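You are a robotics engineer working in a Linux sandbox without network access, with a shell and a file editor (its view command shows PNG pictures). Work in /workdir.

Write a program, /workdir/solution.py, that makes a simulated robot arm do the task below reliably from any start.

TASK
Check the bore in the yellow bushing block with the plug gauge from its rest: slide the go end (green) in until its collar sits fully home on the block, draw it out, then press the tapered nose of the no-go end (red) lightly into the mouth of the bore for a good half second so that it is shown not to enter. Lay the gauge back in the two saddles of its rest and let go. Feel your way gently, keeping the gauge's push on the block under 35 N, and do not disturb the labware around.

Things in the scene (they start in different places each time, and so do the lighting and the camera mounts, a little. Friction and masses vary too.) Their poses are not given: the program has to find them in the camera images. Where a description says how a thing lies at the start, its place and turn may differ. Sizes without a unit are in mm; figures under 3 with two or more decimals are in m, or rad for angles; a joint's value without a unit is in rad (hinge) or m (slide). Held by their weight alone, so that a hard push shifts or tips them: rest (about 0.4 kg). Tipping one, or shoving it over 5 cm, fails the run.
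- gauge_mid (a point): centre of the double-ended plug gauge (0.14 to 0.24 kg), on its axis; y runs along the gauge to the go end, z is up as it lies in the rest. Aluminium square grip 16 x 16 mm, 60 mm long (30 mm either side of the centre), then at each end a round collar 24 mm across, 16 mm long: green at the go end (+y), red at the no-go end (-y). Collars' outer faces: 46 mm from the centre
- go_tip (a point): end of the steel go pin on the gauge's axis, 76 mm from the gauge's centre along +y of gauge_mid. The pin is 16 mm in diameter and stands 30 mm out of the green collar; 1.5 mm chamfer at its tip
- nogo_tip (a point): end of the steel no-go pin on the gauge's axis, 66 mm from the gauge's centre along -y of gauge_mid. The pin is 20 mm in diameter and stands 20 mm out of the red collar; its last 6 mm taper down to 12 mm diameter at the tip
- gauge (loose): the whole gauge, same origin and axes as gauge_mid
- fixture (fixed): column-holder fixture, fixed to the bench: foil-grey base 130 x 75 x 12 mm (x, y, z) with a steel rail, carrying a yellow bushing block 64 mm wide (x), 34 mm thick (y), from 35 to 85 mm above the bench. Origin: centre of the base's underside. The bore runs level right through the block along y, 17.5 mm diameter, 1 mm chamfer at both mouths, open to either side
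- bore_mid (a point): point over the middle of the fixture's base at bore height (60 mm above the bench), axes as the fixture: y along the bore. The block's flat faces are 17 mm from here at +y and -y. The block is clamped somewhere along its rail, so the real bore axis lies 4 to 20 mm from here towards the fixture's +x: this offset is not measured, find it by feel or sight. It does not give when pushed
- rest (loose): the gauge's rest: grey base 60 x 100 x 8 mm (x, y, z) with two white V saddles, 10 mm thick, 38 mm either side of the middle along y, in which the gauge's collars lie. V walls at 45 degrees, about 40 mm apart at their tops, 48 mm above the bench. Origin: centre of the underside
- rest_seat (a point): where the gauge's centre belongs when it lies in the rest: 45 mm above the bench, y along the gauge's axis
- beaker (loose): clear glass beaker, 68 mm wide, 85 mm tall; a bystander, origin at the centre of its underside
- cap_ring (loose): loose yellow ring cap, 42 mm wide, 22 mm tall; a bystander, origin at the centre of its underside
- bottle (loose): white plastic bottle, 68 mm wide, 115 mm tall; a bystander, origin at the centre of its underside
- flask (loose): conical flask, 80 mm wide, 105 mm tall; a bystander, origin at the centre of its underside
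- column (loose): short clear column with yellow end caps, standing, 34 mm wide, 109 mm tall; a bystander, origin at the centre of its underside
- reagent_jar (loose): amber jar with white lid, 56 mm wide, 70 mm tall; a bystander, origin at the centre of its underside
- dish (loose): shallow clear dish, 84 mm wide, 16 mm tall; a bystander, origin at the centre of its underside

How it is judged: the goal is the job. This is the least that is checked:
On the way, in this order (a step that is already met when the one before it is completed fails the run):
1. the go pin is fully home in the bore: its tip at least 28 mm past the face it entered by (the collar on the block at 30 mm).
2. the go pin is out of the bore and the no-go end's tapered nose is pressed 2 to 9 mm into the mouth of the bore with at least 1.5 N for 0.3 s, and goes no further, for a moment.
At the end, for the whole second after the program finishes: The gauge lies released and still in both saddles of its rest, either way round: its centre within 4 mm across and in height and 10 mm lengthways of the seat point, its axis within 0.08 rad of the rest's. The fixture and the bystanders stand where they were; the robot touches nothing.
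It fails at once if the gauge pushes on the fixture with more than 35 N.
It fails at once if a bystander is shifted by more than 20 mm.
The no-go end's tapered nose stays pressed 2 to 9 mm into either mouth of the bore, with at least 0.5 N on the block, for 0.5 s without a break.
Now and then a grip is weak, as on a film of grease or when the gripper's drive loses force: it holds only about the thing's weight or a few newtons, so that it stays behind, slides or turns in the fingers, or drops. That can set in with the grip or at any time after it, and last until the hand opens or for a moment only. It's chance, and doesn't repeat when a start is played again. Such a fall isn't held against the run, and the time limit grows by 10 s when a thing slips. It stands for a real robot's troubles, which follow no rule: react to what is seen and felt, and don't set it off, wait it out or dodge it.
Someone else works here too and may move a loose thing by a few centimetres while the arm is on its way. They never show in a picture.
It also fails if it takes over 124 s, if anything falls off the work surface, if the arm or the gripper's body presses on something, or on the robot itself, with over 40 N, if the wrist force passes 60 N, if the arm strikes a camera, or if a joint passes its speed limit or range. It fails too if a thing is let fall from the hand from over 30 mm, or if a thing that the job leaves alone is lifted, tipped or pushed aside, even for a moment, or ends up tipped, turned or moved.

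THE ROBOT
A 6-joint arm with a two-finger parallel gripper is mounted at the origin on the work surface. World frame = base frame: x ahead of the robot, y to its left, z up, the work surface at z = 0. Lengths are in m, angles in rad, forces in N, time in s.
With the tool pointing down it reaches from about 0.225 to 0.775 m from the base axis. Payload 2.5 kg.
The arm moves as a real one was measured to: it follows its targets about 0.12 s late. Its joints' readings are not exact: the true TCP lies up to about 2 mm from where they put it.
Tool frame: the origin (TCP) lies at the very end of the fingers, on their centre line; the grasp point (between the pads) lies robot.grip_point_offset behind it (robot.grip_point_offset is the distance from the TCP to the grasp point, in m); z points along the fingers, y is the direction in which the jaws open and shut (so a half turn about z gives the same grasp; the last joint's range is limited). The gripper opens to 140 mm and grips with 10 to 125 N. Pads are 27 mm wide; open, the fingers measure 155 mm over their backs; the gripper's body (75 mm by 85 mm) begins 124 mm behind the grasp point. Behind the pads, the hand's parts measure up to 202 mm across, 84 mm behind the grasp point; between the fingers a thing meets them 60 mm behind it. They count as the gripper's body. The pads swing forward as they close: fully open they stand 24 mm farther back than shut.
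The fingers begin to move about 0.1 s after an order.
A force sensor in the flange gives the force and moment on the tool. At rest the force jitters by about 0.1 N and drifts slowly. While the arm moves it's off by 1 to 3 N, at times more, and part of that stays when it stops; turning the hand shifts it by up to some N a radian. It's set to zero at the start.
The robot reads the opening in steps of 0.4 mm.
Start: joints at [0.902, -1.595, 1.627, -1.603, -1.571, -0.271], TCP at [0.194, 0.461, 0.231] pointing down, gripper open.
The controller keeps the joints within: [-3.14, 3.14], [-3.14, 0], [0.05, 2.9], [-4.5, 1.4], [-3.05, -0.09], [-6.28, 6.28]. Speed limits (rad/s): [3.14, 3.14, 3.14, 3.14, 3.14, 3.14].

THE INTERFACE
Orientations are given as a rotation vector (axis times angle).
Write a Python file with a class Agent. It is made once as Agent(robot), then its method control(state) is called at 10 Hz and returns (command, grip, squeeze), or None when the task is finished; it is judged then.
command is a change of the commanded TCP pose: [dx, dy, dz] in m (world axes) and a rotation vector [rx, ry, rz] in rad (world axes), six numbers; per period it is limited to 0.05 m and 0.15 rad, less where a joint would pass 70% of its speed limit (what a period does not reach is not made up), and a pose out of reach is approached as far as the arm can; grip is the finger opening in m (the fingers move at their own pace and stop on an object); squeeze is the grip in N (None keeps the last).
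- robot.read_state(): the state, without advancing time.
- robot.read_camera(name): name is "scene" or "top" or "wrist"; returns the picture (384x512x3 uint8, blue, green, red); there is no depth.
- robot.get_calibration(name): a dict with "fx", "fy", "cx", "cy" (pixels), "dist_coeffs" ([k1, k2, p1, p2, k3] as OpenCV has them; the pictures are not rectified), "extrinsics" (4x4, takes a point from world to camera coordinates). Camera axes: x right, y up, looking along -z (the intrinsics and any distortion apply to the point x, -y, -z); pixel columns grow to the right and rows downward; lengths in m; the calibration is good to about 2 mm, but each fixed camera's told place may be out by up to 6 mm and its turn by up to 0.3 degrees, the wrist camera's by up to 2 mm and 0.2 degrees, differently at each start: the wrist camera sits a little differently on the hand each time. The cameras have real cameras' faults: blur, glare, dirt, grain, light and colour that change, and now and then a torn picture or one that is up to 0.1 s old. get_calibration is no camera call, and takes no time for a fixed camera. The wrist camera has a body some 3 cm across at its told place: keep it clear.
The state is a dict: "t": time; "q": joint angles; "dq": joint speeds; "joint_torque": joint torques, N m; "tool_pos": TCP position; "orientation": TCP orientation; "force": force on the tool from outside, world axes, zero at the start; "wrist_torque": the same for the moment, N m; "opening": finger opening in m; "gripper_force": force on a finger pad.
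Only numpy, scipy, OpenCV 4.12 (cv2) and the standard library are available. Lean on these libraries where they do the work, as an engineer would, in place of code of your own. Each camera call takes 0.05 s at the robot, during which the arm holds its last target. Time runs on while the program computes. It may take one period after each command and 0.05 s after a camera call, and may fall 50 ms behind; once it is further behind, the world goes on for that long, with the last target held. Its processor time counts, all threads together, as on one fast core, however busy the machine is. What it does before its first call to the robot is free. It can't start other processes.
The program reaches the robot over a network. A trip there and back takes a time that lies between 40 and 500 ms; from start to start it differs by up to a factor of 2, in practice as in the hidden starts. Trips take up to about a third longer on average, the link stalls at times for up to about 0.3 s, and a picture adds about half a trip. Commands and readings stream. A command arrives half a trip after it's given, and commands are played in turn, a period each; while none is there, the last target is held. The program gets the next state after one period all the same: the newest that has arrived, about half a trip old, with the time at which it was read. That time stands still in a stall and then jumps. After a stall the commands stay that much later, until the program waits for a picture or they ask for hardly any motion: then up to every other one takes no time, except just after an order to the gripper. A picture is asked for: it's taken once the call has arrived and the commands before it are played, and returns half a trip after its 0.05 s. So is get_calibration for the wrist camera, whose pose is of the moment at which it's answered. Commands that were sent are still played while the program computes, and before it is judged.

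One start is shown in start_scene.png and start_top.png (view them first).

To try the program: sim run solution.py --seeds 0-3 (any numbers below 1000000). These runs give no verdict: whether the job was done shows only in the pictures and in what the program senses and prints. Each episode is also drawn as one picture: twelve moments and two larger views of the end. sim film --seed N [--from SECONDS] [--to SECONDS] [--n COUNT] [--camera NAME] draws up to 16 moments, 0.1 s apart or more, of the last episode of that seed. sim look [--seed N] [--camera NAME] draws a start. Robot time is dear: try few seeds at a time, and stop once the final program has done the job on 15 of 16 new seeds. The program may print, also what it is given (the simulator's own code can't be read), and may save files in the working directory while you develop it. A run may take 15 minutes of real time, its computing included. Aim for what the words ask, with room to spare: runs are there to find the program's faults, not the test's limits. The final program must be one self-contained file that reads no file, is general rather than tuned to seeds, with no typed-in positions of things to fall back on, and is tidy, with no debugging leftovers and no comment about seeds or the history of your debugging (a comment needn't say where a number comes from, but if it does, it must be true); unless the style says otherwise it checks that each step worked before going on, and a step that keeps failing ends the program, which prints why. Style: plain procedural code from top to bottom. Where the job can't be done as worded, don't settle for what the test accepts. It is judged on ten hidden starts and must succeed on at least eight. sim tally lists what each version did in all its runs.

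View /workdir/start_scene.png

View /workdir/start_top.png

```bash
cd /workdir; ls -la; sim --help; sim run --help; sim look --help; sim film --help; nproc; python3 -c "import cv2,scipy,numpy;print(cv2.__version__,scipy.__version__,numpy.__version__)"
```

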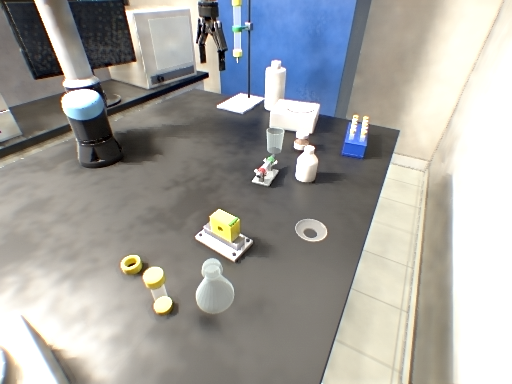

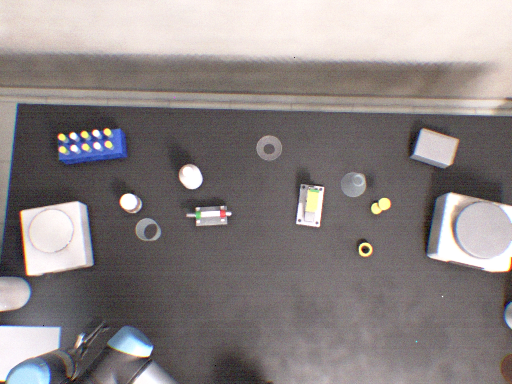

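```text
total 584
drwxr-xr-x  3 agent agent   4096 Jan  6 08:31 .
drwxr-xr-x 23 root  root    4096 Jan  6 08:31 ..
drwxr-xr-x  2 agent agent   4096 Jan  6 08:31 pics
-rw-r--r--  1 agent agent 228023 Jan  1  1970 start_scene.png
-rw-r--r--  1 agent agent 352635 Jan  1  1970 start_top.png
usage: sim [-h] {run,look,film,tally} ...

positional arguments:
  {run,look,film,tally}

options:
  -h, --help            show this help message and exit
usage: sim run [-h] [--seeds SEEDS] [--film] program

positional arguments:
  program

options:
  -h, --help     show this help message and exit
  --seeds SEEDS
  --film
usage: sim look [-h] [--seed SEED] [--camera CAMERA]

options:
  -h, --help       show this help message and exit
  --seed SEED
  --camera CAMERA
usage: sim film [-h] [--seed SEED] [--from START] [--to STOP] [--n N]
                [--camera CAMERA]

options:
  -h, --help       show this help message and exit
  --seed SEED
  --from START
  --to STOP
  --n N
  --camera CAMERA
4
4.12.0 1.16.1 2.3.5
```

```bash
cd /workdir; for s in 1 2 3 4 5 6; do sim look --seed $s --camera top; done; sim look --seed 1 --camera wrist; sim look --seed 1 --camera scene;  ls pics
cat > probe0.py <<'E'
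import numpy as np, cv2, pickle, time
np.set_printoptions(precision=4,suppress=True)
class Agent:
    def __init__(s,robot):
        s.r=robot; s.n=0
        print([a for a in dir(robot) if not a.startswith('_')], robot.grip_point_offset)
        print(robot.read_state())
        for c in ['scene','top','wrist']:
            k=robot.get_calibration(c); print(c,k, np.linalg.inv(k['extrinsics']))
            print(robot.read_state()['t'])
    def control(s,st):
        s.n+=1
        print(st['t'])
        if s.n>3: return None
        return np.zeros(6),0.14,None
E
sim run probe0.py --seeds 1
```

```text
picture: /workdir/pics/look_1.png
picture: /workdir/pics/look_2.png
picture: /workdir/pics/look_3.png
picture: /workdir/pics/look_4.png
picture: /workdir/pics/look_5.png
picture: /workdir/pics/look_6.png
picture: /workdir/pics/look_7.png
picture: /workdir/pics/look_8.png
look_1.png
look_2.png
look_3.png
look_4.png
look_5.png
look_6.png
look_7.png
look_8.png
seed 1: ran (2.13 s)
  peaks (forces smoothed over 0.04 s; joint_speed as a share of its limit): {'wrist_N': 0.02, 'joint_speed': 0.0}
  printed:
    ['IKError', 'get_calibration', 'grip_point_offset', 'read_camera', 'read_state'] 0.0188
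    {'t': 0.0, 'q': array([ 0.9017, -1.5945,  1.6272, -1.6035, -1.5708, -0.2713]), 'dq': array([-0.0007,  0.0005, -0.0023, -0.0005,  0.003 ,  0.0023]), 'joint_torque': array([  0.0647, -22.5926, -23.66  ,  -2.6906,   0.0511,   0.0586]), 'tool_pos': array([0.1937, 0.461 , 0.2312]), 'orientation': array([2.6166, 1.7387, 0.    ]), 'force': array([0., 0., 0.]), 'wrist_torque': array([0.0045, 0.003 , 0.0017]), 'gripper_force': 0.0, 'opening': 0.139875}
    scene {'fx': 278.93333333333334, 'fy': 278.93333333333334, 'cx': 255.76666666666668, 'cy': 191.76666666666668, 'dist_coeffs': array([0., 0., 0., 0., 0.]), 'extrinsics': array([[ 0.8939,  0.4481,  0.0076, -0.5815],
           [-0.2671,  0.5191,  0.8119,  0.095 ],
           [ 0.3599, -0.7279,  0.5837, -1.0451],
           [ 0.    ,  0.    ,  0.    ,  1.    ]])} [[ 0.8939 -0.2671  0.3599  0.9214]
     [ 0.4481  0.5191 -0.7279 -0.5495]
     [ 0.0076  0.8119  0.5837  0.5373]
     [ 0.      0.      0.      1.    ]]
    0.0
    top {'fx': 488.0, 'fy': 488.0, 'cx': 255.58, 'cy': 200.78, 'dist_coeffs': array([0.0198, 0.    , 0.    , 0.    , 0.    ]), 'extrinsics': array([[-0.0199, -0.9998, -0.0052,  0.0582],
           [ 0.9862, -0.0205,  0.1642, -0.6336],
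           [-0.1643, -0.0018,  0.9864, -1.5017],
           [ 0.    ,  0.    ,  0.    ,  1.    ]])} [[-0.0199  0.9862 -0.1643  0.3793]
     [-0.9998 -0.0205 -0.0018  0.0425]
     [-0.0052  0.1642  0.9864  1.5856]
     [ 0.      0.      0.      1.    ]]
    0.0
    wrist {'fx': 363.27466666666663, 'fy': 363.27466666666663, 'cx': 249.97466666666665, 'cy': 190.59866666666667, 'dist_coeffs': array([0., 0., 0., 0., 0.]), 'extrinsics': array([[ 0.9222, -0.3868,  0.0002,  0.0053],
           [ 0.3765,  0.8974, -0.23  , -0.4575],
           [ 0.0888,  0.2121,  0.9732, -0.5754],
           [ 0.    ,  0.    ,  0.    ,  1.    ]])} [[ 0.9222  0.3765  0.0888  0.2184]
     [-0.3868  0.8974  0.2121  0.5347]
     [ 0.0002 -0.23    0.9732  0.4547]
     [ 0.      0.      0.      1.    ]]
    0.1667
    0.1667
    0.275
    0.375
    0.4667
seed 1 drawn, picture: /workdir/pics/film_1_1.png
1 run
```

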